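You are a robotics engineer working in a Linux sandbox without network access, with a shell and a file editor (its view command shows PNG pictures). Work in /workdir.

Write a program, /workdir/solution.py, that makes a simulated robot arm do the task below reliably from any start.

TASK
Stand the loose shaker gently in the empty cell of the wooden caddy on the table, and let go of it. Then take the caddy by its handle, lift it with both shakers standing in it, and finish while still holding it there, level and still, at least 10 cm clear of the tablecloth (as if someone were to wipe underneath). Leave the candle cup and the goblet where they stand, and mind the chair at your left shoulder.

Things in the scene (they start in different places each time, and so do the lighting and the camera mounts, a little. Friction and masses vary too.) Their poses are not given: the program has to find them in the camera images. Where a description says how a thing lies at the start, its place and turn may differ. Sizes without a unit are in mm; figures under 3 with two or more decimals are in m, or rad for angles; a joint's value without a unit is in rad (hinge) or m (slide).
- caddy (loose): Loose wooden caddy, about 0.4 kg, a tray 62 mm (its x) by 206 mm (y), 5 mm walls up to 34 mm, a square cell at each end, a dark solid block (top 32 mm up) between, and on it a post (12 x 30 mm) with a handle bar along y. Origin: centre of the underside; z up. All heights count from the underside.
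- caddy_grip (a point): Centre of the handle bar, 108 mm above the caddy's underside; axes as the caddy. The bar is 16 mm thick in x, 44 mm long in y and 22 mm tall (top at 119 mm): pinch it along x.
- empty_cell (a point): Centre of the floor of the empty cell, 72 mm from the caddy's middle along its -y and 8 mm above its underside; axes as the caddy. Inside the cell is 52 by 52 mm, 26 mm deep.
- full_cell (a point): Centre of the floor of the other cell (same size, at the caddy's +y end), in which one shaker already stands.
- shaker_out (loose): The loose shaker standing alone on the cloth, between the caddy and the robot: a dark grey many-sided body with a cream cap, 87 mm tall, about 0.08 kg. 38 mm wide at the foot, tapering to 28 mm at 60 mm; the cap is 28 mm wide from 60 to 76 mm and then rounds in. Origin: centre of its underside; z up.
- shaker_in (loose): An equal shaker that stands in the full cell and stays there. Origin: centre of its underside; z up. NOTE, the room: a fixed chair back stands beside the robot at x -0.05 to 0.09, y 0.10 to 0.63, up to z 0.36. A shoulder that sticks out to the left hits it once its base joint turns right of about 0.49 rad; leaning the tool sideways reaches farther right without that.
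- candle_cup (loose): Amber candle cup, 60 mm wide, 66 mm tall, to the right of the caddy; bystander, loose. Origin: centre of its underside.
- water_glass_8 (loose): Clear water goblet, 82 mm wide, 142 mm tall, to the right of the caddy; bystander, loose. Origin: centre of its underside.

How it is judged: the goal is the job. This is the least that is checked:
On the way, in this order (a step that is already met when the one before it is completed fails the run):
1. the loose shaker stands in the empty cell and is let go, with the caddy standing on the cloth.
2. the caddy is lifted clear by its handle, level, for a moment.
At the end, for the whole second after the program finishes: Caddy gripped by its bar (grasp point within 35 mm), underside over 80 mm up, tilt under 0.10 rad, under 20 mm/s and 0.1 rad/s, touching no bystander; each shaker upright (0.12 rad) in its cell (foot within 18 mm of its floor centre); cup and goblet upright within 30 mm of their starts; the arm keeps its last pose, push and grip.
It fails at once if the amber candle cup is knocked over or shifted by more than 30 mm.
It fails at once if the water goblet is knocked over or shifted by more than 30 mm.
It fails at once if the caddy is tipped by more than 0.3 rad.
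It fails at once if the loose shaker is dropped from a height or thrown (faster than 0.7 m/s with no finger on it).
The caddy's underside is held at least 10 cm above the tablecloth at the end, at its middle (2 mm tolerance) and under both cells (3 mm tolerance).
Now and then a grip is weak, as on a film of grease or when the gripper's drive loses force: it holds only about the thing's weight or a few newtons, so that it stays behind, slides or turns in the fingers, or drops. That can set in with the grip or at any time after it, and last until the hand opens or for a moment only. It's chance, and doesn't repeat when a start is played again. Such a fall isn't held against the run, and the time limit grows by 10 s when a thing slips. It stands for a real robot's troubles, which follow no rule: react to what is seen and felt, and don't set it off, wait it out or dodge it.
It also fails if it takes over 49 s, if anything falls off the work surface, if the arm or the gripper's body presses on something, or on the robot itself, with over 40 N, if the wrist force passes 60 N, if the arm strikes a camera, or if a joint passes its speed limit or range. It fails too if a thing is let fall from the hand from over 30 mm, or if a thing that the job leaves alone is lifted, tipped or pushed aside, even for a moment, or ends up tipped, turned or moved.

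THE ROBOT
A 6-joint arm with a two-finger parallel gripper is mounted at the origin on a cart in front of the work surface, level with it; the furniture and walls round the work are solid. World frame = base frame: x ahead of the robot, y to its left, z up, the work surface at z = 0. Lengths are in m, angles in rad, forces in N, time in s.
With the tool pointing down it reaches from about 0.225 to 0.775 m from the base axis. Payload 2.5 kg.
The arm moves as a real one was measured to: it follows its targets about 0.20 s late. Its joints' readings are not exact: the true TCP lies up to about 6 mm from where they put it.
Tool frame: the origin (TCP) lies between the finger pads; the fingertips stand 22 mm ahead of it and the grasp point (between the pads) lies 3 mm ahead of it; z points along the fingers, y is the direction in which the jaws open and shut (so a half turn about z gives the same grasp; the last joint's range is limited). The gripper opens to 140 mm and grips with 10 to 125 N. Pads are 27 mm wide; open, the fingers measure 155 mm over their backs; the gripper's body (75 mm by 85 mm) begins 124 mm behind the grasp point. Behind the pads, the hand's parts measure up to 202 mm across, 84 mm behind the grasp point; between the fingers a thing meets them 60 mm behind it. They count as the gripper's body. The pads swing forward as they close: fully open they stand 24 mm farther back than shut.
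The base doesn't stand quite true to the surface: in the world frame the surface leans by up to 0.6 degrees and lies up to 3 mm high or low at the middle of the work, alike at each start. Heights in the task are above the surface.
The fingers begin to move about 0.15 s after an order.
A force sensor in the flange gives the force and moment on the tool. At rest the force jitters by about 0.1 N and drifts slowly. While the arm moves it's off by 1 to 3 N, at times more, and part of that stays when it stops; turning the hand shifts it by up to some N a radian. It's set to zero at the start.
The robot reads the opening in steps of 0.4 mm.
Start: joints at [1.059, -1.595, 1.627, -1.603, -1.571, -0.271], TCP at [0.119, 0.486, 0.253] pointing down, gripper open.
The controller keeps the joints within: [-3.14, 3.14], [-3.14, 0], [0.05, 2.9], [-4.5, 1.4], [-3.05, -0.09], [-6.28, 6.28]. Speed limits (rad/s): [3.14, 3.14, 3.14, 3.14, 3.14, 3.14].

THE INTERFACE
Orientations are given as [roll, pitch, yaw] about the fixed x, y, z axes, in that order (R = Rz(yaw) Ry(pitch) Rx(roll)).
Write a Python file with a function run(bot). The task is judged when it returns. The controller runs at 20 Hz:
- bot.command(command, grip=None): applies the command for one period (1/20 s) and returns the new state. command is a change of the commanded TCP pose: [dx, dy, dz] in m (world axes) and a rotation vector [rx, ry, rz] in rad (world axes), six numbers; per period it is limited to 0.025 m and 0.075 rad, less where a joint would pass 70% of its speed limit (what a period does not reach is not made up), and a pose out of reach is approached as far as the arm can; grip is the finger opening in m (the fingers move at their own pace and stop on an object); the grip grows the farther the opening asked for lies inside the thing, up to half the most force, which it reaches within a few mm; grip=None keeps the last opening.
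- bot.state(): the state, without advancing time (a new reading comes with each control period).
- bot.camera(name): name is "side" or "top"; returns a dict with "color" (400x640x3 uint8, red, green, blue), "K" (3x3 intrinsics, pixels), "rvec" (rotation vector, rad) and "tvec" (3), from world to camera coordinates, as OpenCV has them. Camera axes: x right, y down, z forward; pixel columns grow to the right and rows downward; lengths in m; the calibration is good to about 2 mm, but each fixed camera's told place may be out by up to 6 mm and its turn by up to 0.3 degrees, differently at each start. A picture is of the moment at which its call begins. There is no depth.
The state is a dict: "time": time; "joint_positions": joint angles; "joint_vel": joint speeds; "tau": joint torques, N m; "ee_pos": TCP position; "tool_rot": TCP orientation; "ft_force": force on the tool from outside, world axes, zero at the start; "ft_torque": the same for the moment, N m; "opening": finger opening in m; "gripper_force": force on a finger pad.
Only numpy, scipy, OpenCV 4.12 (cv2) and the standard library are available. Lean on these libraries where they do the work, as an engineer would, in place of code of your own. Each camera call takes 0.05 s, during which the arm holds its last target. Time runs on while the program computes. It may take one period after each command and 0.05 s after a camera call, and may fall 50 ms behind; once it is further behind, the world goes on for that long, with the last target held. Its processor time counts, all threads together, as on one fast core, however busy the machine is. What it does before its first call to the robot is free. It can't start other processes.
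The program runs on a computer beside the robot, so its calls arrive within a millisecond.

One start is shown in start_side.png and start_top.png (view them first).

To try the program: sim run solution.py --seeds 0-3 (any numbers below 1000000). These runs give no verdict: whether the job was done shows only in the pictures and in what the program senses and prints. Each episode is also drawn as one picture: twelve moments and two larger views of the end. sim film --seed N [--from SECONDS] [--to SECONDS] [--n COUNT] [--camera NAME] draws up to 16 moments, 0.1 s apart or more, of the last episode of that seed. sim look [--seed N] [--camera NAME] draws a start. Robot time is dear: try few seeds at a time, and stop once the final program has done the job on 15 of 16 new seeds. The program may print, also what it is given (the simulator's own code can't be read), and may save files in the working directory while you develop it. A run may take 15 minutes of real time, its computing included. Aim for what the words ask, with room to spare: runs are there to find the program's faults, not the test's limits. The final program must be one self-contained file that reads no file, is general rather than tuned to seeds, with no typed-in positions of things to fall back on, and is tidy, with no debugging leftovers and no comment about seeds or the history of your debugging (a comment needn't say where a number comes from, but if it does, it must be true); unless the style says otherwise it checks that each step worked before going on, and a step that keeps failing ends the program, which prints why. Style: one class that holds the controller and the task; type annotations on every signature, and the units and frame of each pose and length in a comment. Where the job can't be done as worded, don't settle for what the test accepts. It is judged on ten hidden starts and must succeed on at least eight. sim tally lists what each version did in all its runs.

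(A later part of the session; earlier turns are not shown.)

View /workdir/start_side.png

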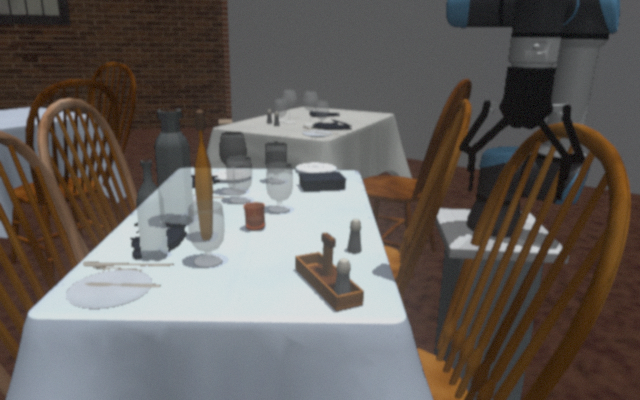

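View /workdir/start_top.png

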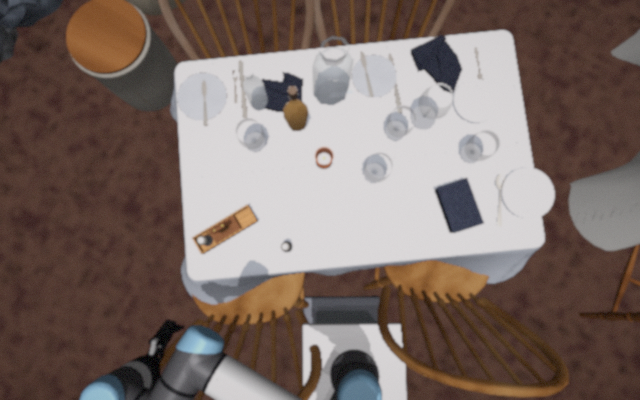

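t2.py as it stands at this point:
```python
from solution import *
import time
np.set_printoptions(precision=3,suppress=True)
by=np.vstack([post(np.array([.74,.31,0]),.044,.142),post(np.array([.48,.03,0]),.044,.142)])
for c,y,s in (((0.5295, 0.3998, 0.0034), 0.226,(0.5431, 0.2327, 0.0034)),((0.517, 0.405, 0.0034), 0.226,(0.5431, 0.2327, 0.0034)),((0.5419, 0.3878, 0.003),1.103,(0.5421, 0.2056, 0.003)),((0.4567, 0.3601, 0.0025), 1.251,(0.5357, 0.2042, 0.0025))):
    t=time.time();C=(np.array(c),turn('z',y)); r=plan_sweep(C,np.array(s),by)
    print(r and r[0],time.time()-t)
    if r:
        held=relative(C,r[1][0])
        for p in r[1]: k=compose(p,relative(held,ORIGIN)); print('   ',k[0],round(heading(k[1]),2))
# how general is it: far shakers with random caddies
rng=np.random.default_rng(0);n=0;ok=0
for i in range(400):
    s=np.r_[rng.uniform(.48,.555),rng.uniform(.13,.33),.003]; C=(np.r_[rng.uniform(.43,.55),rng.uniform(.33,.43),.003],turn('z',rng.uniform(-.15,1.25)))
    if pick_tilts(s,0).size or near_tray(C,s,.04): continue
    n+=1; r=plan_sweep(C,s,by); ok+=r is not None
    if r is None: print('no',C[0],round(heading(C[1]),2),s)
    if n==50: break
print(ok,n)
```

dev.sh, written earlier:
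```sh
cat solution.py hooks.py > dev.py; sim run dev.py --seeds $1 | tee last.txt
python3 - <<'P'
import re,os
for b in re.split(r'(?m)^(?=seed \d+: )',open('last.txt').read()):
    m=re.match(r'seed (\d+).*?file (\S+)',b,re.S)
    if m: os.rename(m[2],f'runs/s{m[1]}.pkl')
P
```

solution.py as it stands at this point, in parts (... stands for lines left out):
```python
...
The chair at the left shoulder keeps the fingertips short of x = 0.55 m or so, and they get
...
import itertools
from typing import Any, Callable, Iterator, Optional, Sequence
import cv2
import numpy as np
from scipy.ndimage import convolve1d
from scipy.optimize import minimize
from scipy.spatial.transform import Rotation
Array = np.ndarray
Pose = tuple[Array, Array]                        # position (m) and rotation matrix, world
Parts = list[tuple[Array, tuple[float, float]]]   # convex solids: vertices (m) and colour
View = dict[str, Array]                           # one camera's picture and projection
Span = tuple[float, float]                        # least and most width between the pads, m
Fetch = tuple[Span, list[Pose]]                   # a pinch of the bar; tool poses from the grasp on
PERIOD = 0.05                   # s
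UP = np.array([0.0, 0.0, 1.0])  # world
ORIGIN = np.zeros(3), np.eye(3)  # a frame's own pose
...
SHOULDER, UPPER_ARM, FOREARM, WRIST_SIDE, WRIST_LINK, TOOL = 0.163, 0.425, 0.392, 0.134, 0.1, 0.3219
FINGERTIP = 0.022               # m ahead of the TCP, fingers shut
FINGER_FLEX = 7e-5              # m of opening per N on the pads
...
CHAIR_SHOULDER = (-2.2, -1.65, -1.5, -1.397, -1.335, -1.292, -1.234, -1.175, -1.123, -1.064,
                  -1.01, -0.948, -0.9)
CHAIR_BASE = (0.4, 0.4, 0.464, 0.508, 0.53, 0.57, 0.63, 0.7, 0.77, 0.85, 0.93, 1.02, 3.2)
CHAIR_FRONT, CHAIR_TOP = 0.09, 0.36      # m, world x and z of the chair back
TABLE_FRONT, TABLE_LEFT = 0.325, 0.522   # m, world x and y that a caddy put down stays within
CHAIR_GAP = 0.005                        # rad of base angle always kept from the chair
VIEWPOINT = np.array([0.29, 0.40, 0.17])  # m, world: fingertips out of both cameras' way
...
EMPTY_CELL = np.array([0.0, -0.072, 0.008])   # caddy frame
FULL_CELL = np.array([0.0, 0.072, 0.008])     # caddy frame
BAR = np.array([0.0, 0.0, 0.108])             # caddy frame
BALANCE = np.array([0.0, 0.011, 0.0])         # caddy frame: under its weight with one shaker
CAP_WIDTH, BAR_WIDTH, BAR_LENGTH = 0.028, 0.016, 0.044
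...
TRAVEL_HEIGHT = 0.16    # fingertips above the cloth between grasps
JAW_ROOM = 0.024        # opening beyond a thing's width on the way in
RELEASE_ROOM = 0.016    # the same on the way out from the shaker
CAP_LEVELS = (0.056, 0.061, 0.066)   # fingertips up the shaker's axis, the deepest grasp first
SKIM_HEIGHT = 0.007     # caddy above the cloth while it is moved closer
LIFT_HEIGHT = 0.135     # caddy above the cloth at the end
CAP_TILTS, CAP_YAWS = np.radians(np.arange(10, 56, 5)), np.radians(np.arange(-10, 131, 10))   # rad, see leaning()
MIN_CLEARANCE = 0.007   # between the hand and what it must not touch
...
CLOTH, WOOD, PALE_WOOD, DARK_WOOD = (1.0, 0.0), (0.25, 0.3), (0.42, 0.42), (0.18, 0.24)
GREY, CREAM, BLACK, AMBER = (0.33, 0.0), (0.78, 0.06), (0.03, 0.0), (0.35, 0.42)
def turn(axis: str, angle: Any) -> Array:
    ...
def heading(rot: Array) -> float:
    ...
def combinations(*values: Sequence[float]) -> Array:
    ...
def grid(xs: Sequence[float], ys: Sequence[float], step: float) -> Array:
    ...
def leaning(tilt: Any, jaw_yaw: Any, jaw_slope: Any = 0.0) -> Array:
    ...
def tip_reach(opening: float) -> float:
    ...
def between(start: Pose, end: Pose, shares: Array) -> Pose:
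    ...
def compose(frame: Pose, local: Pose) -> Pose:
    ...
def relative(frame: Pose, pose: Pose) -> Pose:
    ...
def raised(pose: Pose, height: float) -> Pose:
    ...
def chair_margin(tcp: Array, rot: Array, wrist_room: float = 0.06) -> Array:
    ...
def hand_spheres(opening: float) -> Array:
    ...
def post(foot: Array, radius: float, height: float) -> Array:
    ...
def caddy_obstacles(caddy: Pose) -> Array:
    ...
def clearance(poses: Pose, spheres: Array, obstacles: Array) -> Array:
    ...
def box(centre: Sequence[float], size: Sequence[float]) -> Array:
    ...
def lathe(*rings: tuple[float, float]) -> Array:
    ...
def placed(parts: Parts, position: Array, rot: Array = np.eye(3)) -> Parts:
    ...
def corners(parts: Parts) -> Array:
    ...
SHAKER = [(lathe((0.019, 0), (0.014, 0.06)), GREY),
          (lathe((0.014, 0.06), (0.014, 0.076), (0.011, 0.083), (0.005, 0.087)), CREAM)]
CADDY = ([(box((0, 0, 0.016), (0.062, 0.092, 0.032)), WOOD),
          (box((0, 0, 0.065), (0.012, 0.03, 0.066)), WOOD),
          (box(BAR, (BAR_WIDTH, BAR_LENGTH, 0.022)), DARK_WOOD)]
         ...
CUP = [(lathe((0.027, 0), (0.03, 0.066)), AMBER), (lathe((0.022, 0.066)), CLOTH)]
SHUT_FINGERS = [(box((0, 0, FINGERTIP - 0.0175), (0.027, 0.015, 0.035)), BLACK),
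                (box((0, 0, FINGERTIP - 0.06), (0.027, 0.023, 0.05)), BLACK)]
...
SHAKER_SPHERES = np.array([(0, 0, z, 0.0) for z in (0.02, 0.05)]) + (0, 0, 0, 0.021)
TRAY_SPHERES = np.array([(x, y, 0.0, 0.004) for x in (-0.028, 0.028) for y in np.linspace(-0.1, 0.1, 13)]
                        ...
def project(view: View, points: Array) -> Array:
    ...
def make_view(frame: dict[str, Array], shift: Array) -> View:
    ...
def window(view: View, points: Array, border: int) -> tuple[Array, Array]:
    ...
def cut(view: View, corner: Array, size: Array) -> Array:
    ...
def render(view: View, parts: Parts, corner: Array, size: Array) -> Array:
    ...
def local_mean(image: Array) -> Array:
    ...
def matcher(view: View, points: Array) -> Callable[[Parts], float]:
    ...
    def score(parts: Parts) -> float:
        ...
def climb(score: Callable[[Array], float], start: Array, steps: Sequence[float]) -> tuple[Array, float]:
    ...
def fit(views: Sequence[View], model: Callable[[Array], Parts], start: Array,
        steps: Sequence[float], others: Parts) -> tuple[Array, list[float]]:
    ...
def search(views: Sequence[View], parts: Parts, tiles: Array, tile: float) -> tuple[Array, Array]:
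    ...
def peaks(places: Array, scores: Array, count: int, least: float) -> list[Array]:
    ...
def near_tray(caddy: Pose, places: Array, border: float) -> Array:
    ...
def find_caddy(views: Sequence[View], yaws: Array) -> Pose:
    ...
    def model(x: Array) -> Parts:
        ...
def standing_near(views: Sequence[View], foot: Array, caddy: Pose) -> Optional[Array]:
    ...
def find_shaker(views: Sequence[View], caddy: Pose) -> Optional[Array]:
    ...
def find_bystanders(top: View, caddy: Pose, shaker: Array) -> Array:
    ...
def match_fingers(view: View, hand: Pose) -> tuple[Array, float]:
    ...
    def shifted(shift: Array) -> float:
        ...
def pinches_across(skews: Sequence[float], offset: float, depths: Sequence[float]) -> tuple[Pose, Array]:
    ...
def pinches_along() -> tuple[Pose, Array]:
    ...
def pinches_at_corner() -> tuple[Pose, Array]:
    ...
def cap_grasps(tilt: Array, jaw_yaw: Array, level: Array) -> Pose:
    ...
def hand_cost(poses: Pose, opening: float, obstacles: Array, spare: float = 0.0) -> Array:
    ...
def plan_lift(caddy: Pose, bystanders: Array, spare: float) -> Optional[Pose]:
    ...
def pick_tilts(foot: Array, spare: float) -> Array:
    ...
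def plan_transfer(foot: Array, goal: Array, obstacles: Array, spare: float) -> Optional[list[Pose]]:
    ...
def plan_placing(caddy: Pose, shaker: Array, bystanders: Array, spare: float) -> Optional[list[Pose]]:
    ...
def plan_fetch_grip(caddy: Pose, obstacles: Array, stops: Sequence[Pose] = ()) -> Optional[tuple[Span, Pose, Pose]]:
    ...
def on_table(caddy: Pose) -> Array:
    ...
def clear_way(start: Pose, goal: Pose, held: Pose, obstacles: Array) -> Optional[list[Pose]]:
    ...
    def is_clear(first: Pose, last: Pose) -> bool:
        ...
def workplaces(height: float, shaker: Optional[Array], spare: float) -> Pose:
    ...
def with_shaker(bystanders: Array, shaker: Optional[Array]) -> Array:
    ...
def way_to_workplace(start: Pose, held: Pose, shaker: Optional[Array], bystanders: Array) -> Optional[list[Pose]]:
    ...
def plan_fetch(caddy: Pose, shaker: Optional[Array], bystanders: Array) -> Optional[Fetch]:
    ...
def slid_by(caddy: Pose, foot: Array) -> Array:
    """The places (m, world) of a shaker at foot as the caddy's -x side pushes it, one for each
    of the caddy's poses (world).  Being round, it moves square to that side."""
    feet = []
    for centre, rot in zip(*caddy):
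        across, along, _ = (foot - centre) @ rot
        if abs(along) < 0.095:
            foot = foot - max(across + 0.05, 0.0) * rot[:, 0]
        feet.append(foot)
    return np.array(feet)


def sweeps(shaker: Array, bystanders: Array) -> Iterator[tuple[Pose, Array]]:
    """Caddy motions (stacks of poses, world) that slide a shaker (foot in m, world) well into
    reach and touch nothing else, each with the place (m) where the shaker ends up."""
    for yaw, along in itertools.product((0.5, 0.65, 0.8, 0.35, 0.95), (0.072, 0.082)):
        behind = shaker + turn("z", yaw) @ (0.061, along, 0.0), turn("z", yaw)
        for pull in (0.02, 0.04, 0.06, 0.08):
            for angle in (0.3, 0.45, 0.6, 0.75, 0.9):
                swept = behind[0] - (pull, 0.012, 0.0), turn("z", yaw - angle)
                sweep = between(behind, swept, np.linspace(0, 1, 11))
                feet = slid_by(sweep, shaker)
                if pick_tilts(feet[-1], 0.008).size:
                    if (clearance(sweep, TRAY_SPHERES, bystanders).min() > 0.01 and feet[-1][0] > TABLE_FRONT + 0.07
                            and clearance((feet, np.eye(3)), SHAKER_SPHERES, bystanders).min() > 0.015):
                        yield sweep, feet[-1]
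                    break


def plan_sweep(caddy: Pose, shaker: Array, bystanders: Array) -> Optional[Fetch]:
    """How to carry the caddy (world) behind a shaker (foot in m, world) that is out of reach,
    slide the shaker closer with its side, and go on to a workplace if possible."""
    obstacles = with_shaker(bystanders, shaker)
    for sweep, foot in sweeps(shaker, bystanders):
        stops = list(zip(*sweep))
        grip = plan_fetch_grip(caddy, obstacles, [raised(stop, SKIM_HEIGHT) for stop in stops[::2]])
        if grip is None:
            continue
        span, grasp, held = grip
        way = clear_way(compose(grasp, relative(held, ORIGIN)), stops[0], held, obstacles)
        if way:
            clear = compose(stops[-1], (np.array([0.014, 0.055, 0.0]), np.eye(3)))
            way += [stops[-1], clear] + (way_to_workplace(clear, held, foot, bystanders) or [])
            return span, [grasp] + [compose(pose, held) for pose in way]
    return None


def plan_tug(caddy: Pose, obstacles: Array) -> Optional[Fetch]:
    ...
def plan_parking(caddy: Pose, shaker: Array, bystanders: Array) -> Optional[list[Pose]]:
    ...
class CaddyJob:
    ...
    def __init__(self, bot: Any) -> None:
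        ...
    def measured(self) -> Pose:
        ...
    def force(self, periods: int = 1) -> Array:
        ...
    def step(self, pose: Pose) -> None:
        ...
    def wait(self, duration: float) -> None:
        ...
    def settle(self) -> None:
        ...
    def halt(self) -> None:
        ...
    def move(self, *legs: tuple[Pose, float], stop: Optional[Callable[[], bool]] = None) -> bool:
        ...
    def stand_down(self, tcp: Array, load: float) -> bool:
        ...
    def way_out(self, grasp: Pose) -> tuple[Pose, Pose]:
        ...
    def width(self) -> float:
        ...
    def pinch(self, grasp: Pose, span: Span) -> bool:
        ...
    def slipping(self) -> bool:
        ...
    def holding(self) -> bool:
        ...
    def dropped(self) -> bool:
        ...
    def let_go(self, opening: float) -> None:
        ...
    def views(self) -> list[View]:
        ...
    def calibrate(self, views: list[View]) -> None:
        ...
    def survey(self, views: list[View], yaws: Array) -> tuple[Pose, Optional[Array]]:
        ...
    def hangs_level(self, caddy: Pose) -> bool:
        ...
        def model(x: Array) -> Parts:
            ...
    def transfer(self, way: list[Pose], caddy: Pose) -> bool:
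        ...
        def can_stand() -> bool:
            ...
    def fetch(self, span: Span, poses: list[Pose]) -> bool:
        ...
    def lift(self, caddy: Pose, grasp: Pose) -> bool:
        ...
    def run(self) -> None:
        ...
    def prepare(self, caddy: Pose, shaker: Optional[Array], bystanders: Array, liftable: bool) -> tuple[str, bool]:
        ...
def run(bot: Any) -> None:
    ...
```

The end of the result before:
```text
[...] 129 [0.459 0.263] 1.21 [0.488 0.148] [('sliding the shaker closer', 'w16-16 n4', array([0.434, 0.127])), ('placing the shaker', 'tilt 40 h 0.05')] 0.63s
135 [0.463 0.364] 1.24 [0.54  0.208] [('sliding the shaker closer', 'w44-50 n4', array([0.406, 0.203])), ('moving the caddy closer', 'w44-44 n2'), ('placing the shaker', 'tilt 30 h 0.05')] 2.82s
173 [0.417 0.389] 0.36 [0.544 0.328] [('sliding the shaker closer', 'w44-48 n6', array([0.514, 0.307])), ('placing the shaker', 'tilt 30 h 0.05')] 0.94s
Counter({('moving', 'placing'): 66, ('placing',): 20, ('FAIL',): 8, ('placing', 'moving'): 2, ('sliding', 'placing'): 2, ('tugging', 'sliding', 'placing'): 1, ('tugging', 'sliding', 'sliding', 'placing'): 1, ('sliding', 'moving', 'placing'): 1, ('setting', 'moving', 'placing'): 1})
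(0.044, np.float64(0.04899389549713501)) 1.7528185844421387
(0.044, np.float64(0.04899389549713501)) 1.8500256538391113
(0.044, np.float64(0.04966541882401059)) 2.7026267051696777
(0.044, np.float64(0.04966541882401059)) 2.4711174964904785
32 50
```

```bash
cd /workdir; python3 - <<'E'
t=open('solution.py').read()
def rep(a,b):
    global t
    assert a in t,a
    t=t.replace(a,b)
rep('''        across, along, _ = (foot - centre) @ rot
        if abs(along) < 0.095:
            foot = foot - max(across + 0.05, 0.0) * rot[:, 0]
''','''        foot = foot - max((foot - centre) @ rot[:, 0] + 0.05, 0.0) * rot[:, 0]
''')
rep('''        for pull in (0.02, 0.04, 0.06, 0.08):
            for angle in (0.3, 0.45, 0.6, 0.75, 0.9):
                swept = behind[0] - (pull, 0.012, 0.0), turn("z", yaw - angle)
''','''        for pull in (0.015, 0.03, 0.05):
            for angle in (0.3, 0.45, 0.6, 0.75, 0.9):
                swept = behind[0] - turn("z", yaw - angle / 2) @ (pull, 0.005, 0.0), turn("z", yaw - angle)
''')
rep('''                if pick_tilts(feet[-1], 0.008).size:
                    if (clearance(sweep, TRAY_SPHERES, bystanders).min() > 0.01 and feet[-1][0] > TABLE_FRONT + 0.07
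''','''                if pick_tilts(feet[-1], 0.01).size:
                    if (np.linalg.norm(feet - sweep[0], axis=1).max() < 0.108
                            and clearance(sweep, TRAY_SPHERES, bystanders).min() > 0.01
''')
rep("(0.072, 0.082)):","(0.066, 0.078)):")
open('solution.py','w').write(t)
E
python3 tp.py | grep -E "slid|shaker', ''"; python3 t2.py | grep -v "^no"
```

```text
12 [0.565 0.389] 0.21 [0.54  0.237] [('tugging the caddy closer', 'w16-47 n2'), ('sliding the shaker closer', 'w44-49 n5', array([0.498, 0.228])), ('moving the caddy closer', 'w44-44 n2'), ('placing the shaker', 'tilt 35 h 0.05')] 1.81s
13 [0.574 0.381] 0.53 [0.545 0.209] [('tugging the caddy closer', 'w16-44 n2'), ('sliding the shaker closer', 'w44-50 n5', array([0.482, 0.173])), ('placing the shaker', 'tilt 45 h 0.05')] 0.36s
129 [0.459 0.263] 1.21 [0.488 0.148] [('sliding the shaker closer', 'w44-50 n5', array([0.446, 0.135])), ('placing the shaker', 'tilt 45 h 0.05')] 0.23s
135 [0.463 0.364] 1.24 [0.54  0.208] [('sliding the shaker closer', 'w44-50 n5', array([0.486, 0.187])), ('placing the shaker', 'tilt 40 h 0.05')] 0.41s
173 [0.417 0.389] 0.36 [0.544 0.328] [('sliding the shaker closer', 'w44-48 n6', array([0.511, 0.31 ])), ('placing the shaker', 'tilt 30 h 0.05')] 0.68s
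Counter({('moving', 'placing'): 66, ('placing',): 20, ('FAIL',): 8, ('sliding', 'placing'): 3, ('placing', 'moving'): 2, ('tugging', 'sliding', 'moving', 'placing'): 1, ('tugging', 'sliding', 'placing'): 1, ('setting', 'moving', 'placing'): 1})
(0.044, np.float64(0.04899389549713501)) 0.9507067203521729
    [0.529 0.4   0.003] 0.23
    [0.544 0.395 0.003] 0.5
    [0.559 0.33  0.003] 0.5
    [0.546 0.322 0.003] 0.05
    [0.557 0.377 0.003] 0.05
(0.044, np.float64(0.04899389549713501)) 0.9639203548431396
    [0.517 0.405 0.003] 0.23
    [0.538 0.398 0.003] 0.5
    [0.559 0.33  0.003] 0.5
    [0.546 0.322 0.003] 0.05
    [0.557 0.377 0.003] 0.05
(0.044, np.float64(0.04966541882401059)) 0.3097078800201416
    [0.542 0.388 0.003] 1.1
    [0.543 0.305 0.003] 0.65
    [0.5   0.279 0.003] 0.2
    [0.503 0.336 0.003] 0.2
    [0.415 0.39  0.003] 0.39
(0.044, np.float64(0.04966541882401059)) 0.36309027671813965
    [0.457 0.36  0.002] 1.25
    [0.537 0.303 0.002] 0.65
    [0.512 0.286 0.002] 0.2
    [0.515 0.343 0.002] 0.2
    [0.415 0.39  0.002] 0.39
29 50
```

```bash
cd /workdir; python3 - <<'E'
t=open('solution.py').read()
def rep(a,b):
    global t
    assert a in t,a
    t=t.replace(a,b)
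rep("(0.5, 0.65, 0.8, 0.35, 0.95)","(0.65, 0.8, 0.5, 0.95, 0.35)")
rep('''        grip = plan_fetch_grip(caddy, obstacles, [raised(stop, SKIM_HEIGHT) for stop in stops[::2]])
''','''        clear = compose(stops[-1], (np.array([0.014, 0.055, 0.0]), np.eye(3)))
        grip = plan_fetch_grip(caddy, obstacles, [raised(stop, SKIM_HEIGHT) for stop in stops[::2] + [clear]])
''')
rep('''            clear = compose(stops[-1], (np.array([0.014, 0.055, 0.0]), np.eye(3)))
''','')
open('solution.py','w').write(t)
E
python3 tp.py | grep -E "slid|shaker', ''"; python3 t2.py | grep -v "^no\|^    "; bash dev.sh 12,13,135,151
```

```text
12 [0.565 0.389] 0.21 [0.54  0.237] [('tugging the caddy closer', 'w16-47 n2'), ('sliding the shaker closer', 'w44-49 n6', array([0.5  , 0.222])), ('placing the shaker', 'tilt 45 h 0.05')] 0.22s
13 [0.574 0.381] 0.53 [0.545 0.209] [('tugging the caddy closer', 'w16-44 n2'), ('sliding the shaker closer', 'w44-50 n5', array([0.482, 0.173])), ('placing the shaker', 'tilt 45 h 0.05')] 0.27s
129 [0.459 0.263] 1.21 [0.488 0.148] [('sliding the shaker closer', 'w16-16 n5', array([0.452, 0.13 ])), ('placing the shaker', 'tilt 45 h 0.05')] 0.22s
135 [0.463 0.364] 1.24 [0.54  0.208] [('sliding the shaker closer', 'w44-50 n5', array([0.483, 0.179])), ('moving the caddy closer', 'w16-16 n2'), ('placing the shaker', 'tilt 45 h 0.05')] 0.43s
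173 [0.417 0.389] 0.36 [0.544 0.328] [('sliding the shaker closer', 'w44-48 n6', array([0.511, 0.31 ])), ('placing the shaker', 'tilt 30 h 0.05')] 0.43s
Counter({('moving', 'placing'): 66, ('placing',): 20, ('FAIL',): 8, ('placing', 'moving'): 2, ('tugging', 'sliding', 'placing'): 2, ('sliding', 'placing'): 2, ('sliding', 'moving', 'placing'): 1, ('setting', 'moving', 'placing'): 1})
(0.044, np.float64(0.04899389549713501)) 0.23970985412597656
(0.044, np.float64(0.04899389549713501)) 0.21008968353271484
(0.044, np.float64(0.04966541882401059)) 0.2057344913482666
(0.044, np.float64(0.04966541882401059)) 0.24304509162902832
29 50
seed 12: ran (41.7 s, 0.85 s of it while the program computed)
  peaks (forces smoothed over 0.04 s; joint_speed as a share of its limit): {'wrist_N': 9.85, 'joint_speed': 0.6}
  printed:
    2.20 calibrate ([array([0.2135, 1.3854]), array([-1.0833,  1.1667])], array([0.4281, 0.366 , 0.1775]))
        fit [0.5418 0.2327] [607. 287.]
    2.20 survey (array([0.567 , 0.384 , 0.0036]), 0.217, array([0.5418, 0.2327, 0.0036]))
    file runs/r10145105.pkl
    6.11 pinch (True, array([16., 47.]), 'got 42.9 61N', 'z', array([ 0.62, -0.25, -0.74]), 'F', array([-0.5, -0. ,  4.5]))
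    9.26 stand_down (True, 'dz 1.0')
        fit [0.5418 0.2327] [203. 287.]
    11.61 survey (array([0.5203, 0.4036, 0.004 ]), 0.227, array([0.5418, 0.2327, 0.004 ]))
    15.04 pinch (True, array([44., 49.]), 'got 48.7 59N', 'z', array([ 0.49, -0.31, -0.81]), 'F', array([-2.1, -2.8, 10.5]))
    22.49 stand_down (True, 'dz -0.4')
        fit [0.4924 0.2207] [629. 285.]
    24.84 survey (array([0.4142, 0.376 , 0.0022]), 0.134, array([0.4924, 0.2207, 0.0022]))
    28.27 pinch (True, array([28., 28.]), 'got 27.8 62N', 'z', array([ 0.37, -0.44, -0.82]), 'F', array([-1.2, -0.4,  3.2]))
    32.12 stand_down (True, 'dz 5.7')
        fit [0.4249 0.3045] [275. 269.]
    34.42 survey (array([0.4144, 0.3754, 0.0023]), 0.138, None)
    38.05 pinch (True, array([16., 16.]), 'got 18.6 61N', 'z', array([ 0.03, -0.19, -0.98]), 'F', array([-1.9, -1. ,  3.3]))
        fit [-0.0005  0.0231] [2623.]
    40.15 hangs_level (np.True_, np.float64(7.29))
    Done: the caddy is held up with both shakers in it.
    40.40 end
seed 13: ran (42.08 s, 0.97 s of it while the program computed)
  peaks (forces smoothed over 0.04 s; joint_speed as a share of its limit): {'wrist_N': 9.33, 'joint_speed': 0.59}
  printed:
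    2.20 calibrate ([array([1.6171, 0.7483]), array([-0.8973, -0.1274])], array([0.4281, 0.366 , 0.1775]))
        fit [0.5415 0.2063] [642. 292.]
    2.20 survey (array([0.5711, 0.3768, 0.0036]), 0.528, array([0.5415, 0.2063, 0.0036]))
    file runs/r13877702.pkl
    5.83 pinch (True, array([16., 40.]), 'got 17.5 57N', 'z', array([ 0.63, -0.23, -0.74]), 'F', array([1.1, 0.1, 3. ]))
    8.93 stand_down (True, 'dz 1.7')
        fit [0.5416 0.2057] [344. 294.]
    11.23 survey (array([0.5323, 0.391 , 0.0033]), 1.098, array([0.5416, 0.2057, 0.0033]))
    15.36 pinch (True, array([44., 50.]), 'got 48.0 61N', 'z', array([ 0.57,  0.02, -0.82]), 'F', array([-0.9, -1.4,  8.5]))
    22.11 stand_down (True, 'dz 1.3')
        fit [0.4744 0.182 ] [591. 285.]
    24.56 survey (array([0.4143, 0.39  , 0.0028]), 0.389, array([0.4744, 0.182 , 0.0028]))
    28.08 pinch (True, array([28., 28.]), 'got 27.8 62N', 'z', array([ 0.49, -0.41, -0.77]), 'F', array([-0.4, -0.6,  3.2]))
    32.63 stand_down (True, 'dz 1.1')
        fit [0.4403 0.3249] [397. 277.]
    34.98 survey (array([0.4143, 0.3901, 0.0034]), 0.389, None)
    38.48 pinch (True, array([16., 16.]), 'got 18.6 61N', 'z', array([ 0.05, -0.11, -0.99]), 'F', array([-0.1, -1.1,  2.1]))
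        fit [-0.0004  0.0171] [2481.]
    40.52 hangs_level (np.True_, np.float64(5.79))
    Done: the caddy is held up with both shakers in it.
    40.77 end
seed 135: ran (49.75 s, 1.3 s of it while the program computed)
  peaks (forces smoothed over 0.04 s; joint_speed as a share of its limit): {'wrist_N': 6.21, 'joint_speed': 0.53}
  printed:
    2.20 calibrate ([array([1.2893, 4.0144]), array([0.7077, 2.363 ])], array([0.4681, 0.396 , 0.1775]))
        fit [0.5357 0.2042] [630. 280.]
    2.20 survey (array([0.4567, 0.3601, 0.0025]), 1.251, array([0.5357, 0.2042, 0.0025]))
    file runs/r10379168.pkl
    6.67 pinch (False, array([44., 50.]), 'got 48.4 15N', 'z', array([ 0.54,  0.04, -0.84]), 'F', array([ 3.3, -1.3, -0.7]))
    sliding the shaker closer failed; looking again.
        fit [0.5357 0.2042] [630. 281.]
    9.78 survey (array([0.4588, 0.3598, 0.0026]), 1.254, array([0.5357, 0.2042, 0.0026]))
    14.03 pinch (True, array([44., 50.]), 'got 48.1 61N', 'z', array([ 0.54,  0.04, -0.84]), 'F', array([ 0.3, -1.8,  1.4]))
    20.68 stand_down (True, 'dz 1.9')
        fit [0.4865 0.1785] [462. 273.]
    23.12 survey (array([0.4158, 0.3881, 0.002 ]), 0.392, array([0.4865, 0.1785, 0.002 ]))
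    26.72 pinch (True, array([16., 16.]), 'got 18.2 61N', 'z', array([ 0.02, -0.05, -1.  ]), 'F', array([-1.3, -0.3,  3.3]))
    29.47 stand_down (True, 'dz 0.7')
        fit [0.4865 0.1786] [486. 272.]
    32.02 survey (array([0.4147, 0.4038, 0.0018]), 0.532, array([0.4865, 0.1786, 0.0018]))
    35.61 pinch (True, array([28., 28.]), 'got 28.3 63N', 'z', array([ 0.54, -0.45, -0.71]), 'F', array([-0.2, -1.1,  1.6]))
    40.26 stand_down (True, 'dz 1.3')
        fit [0.4486 0.3416] [529. 250.]
    42.71 survey (array([0.4144, 0.4044, 0.0021]), 0.531, None)
    46.10 pinch (True, array([16., 16.]), 'got 18.6 61N', 'z', array([ 0.06, -0.11, -0.99]), 'F', array([-1.4, -0.7,  2.1]))
        fit [-0.0004  0.004 ] [2931.]
    48.20 hangs_level (np.True_, np.float64(6.13))
    Done: the caddy is held up with both shakers in it.
    48.45 end
seed 151: ran (29.78 s, 0.68 s of it while the program computed)
  peaks (forces smoothed over 0.04 s; joint_speed as a share of its limit): {'wrist_N': 5.19, 'joint_speed': 0.46}
  printed:
    2.20 calibrate ([array([0.5514, 0.863 ]), array([-1.5677,  2.2057])], array([0.4281, 0.346 , 0.1775]))
        fit [0.464  0.3171] [615. 264.]
    2.20 survey (array([0.5469, 0.3757, 0.0036]), 0.449, array([0.464 , 0.3171, 0.0036]))
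    file runs/r12961749.pkl
    5.89 pinch (True, array([44., 48.]), 'got 48.9 61N', 'z', array([ 0.62, -0.06, -0.79]), 'F', array([-1.1, -1.4,  3.7]))
    10.39 stand_down (True, 'dz -0.8')
        fit [0.4634 0.3163] [211. 256.]
    13.39 survey (array([0.4292, 0.4345, 0.0037]), 1.047, array([0.4634, 0.3163, 0.0037]))
    16.62 pinch (True, array([28., 28.]), 'got 27.8 62N', 'z', array([ 0.37, -0.21, -0.91]), 'F', array([ 0.1, -0.7,  4. ]))
    20.62 stand_down (True, 'dz 2.0')
        fit [0.4917 0.3973] [519. 227.]
    23.07 survey (array([0.4292, 0.4346, 0.0037]), 1.054, None)
    26.13 pinch (True, array([16., 16.]), 'got 18.6 61N', 'z', array([ 0.11, -0.06, -0.99]), 'F', array([-0.8, -0.6,  3. ]))
        fit [-0.0009  0.0059] [3880.]
    28.23 hangs_level (np.True_, np.float64(4.53))
    Done: the caddy is held up with both shakers in it.
    28.48 end
seed 12 drawn, picture: /workdir/pics/film_47_12.png
seed 13 drawn, picture: /workdir/pics/film_47_13.png
seed 135 drawn, picture: /workdir/pics/film_47_135.png
seed 151 drawn, picture: /workdir/pics/film_47_151.png
4 run
```

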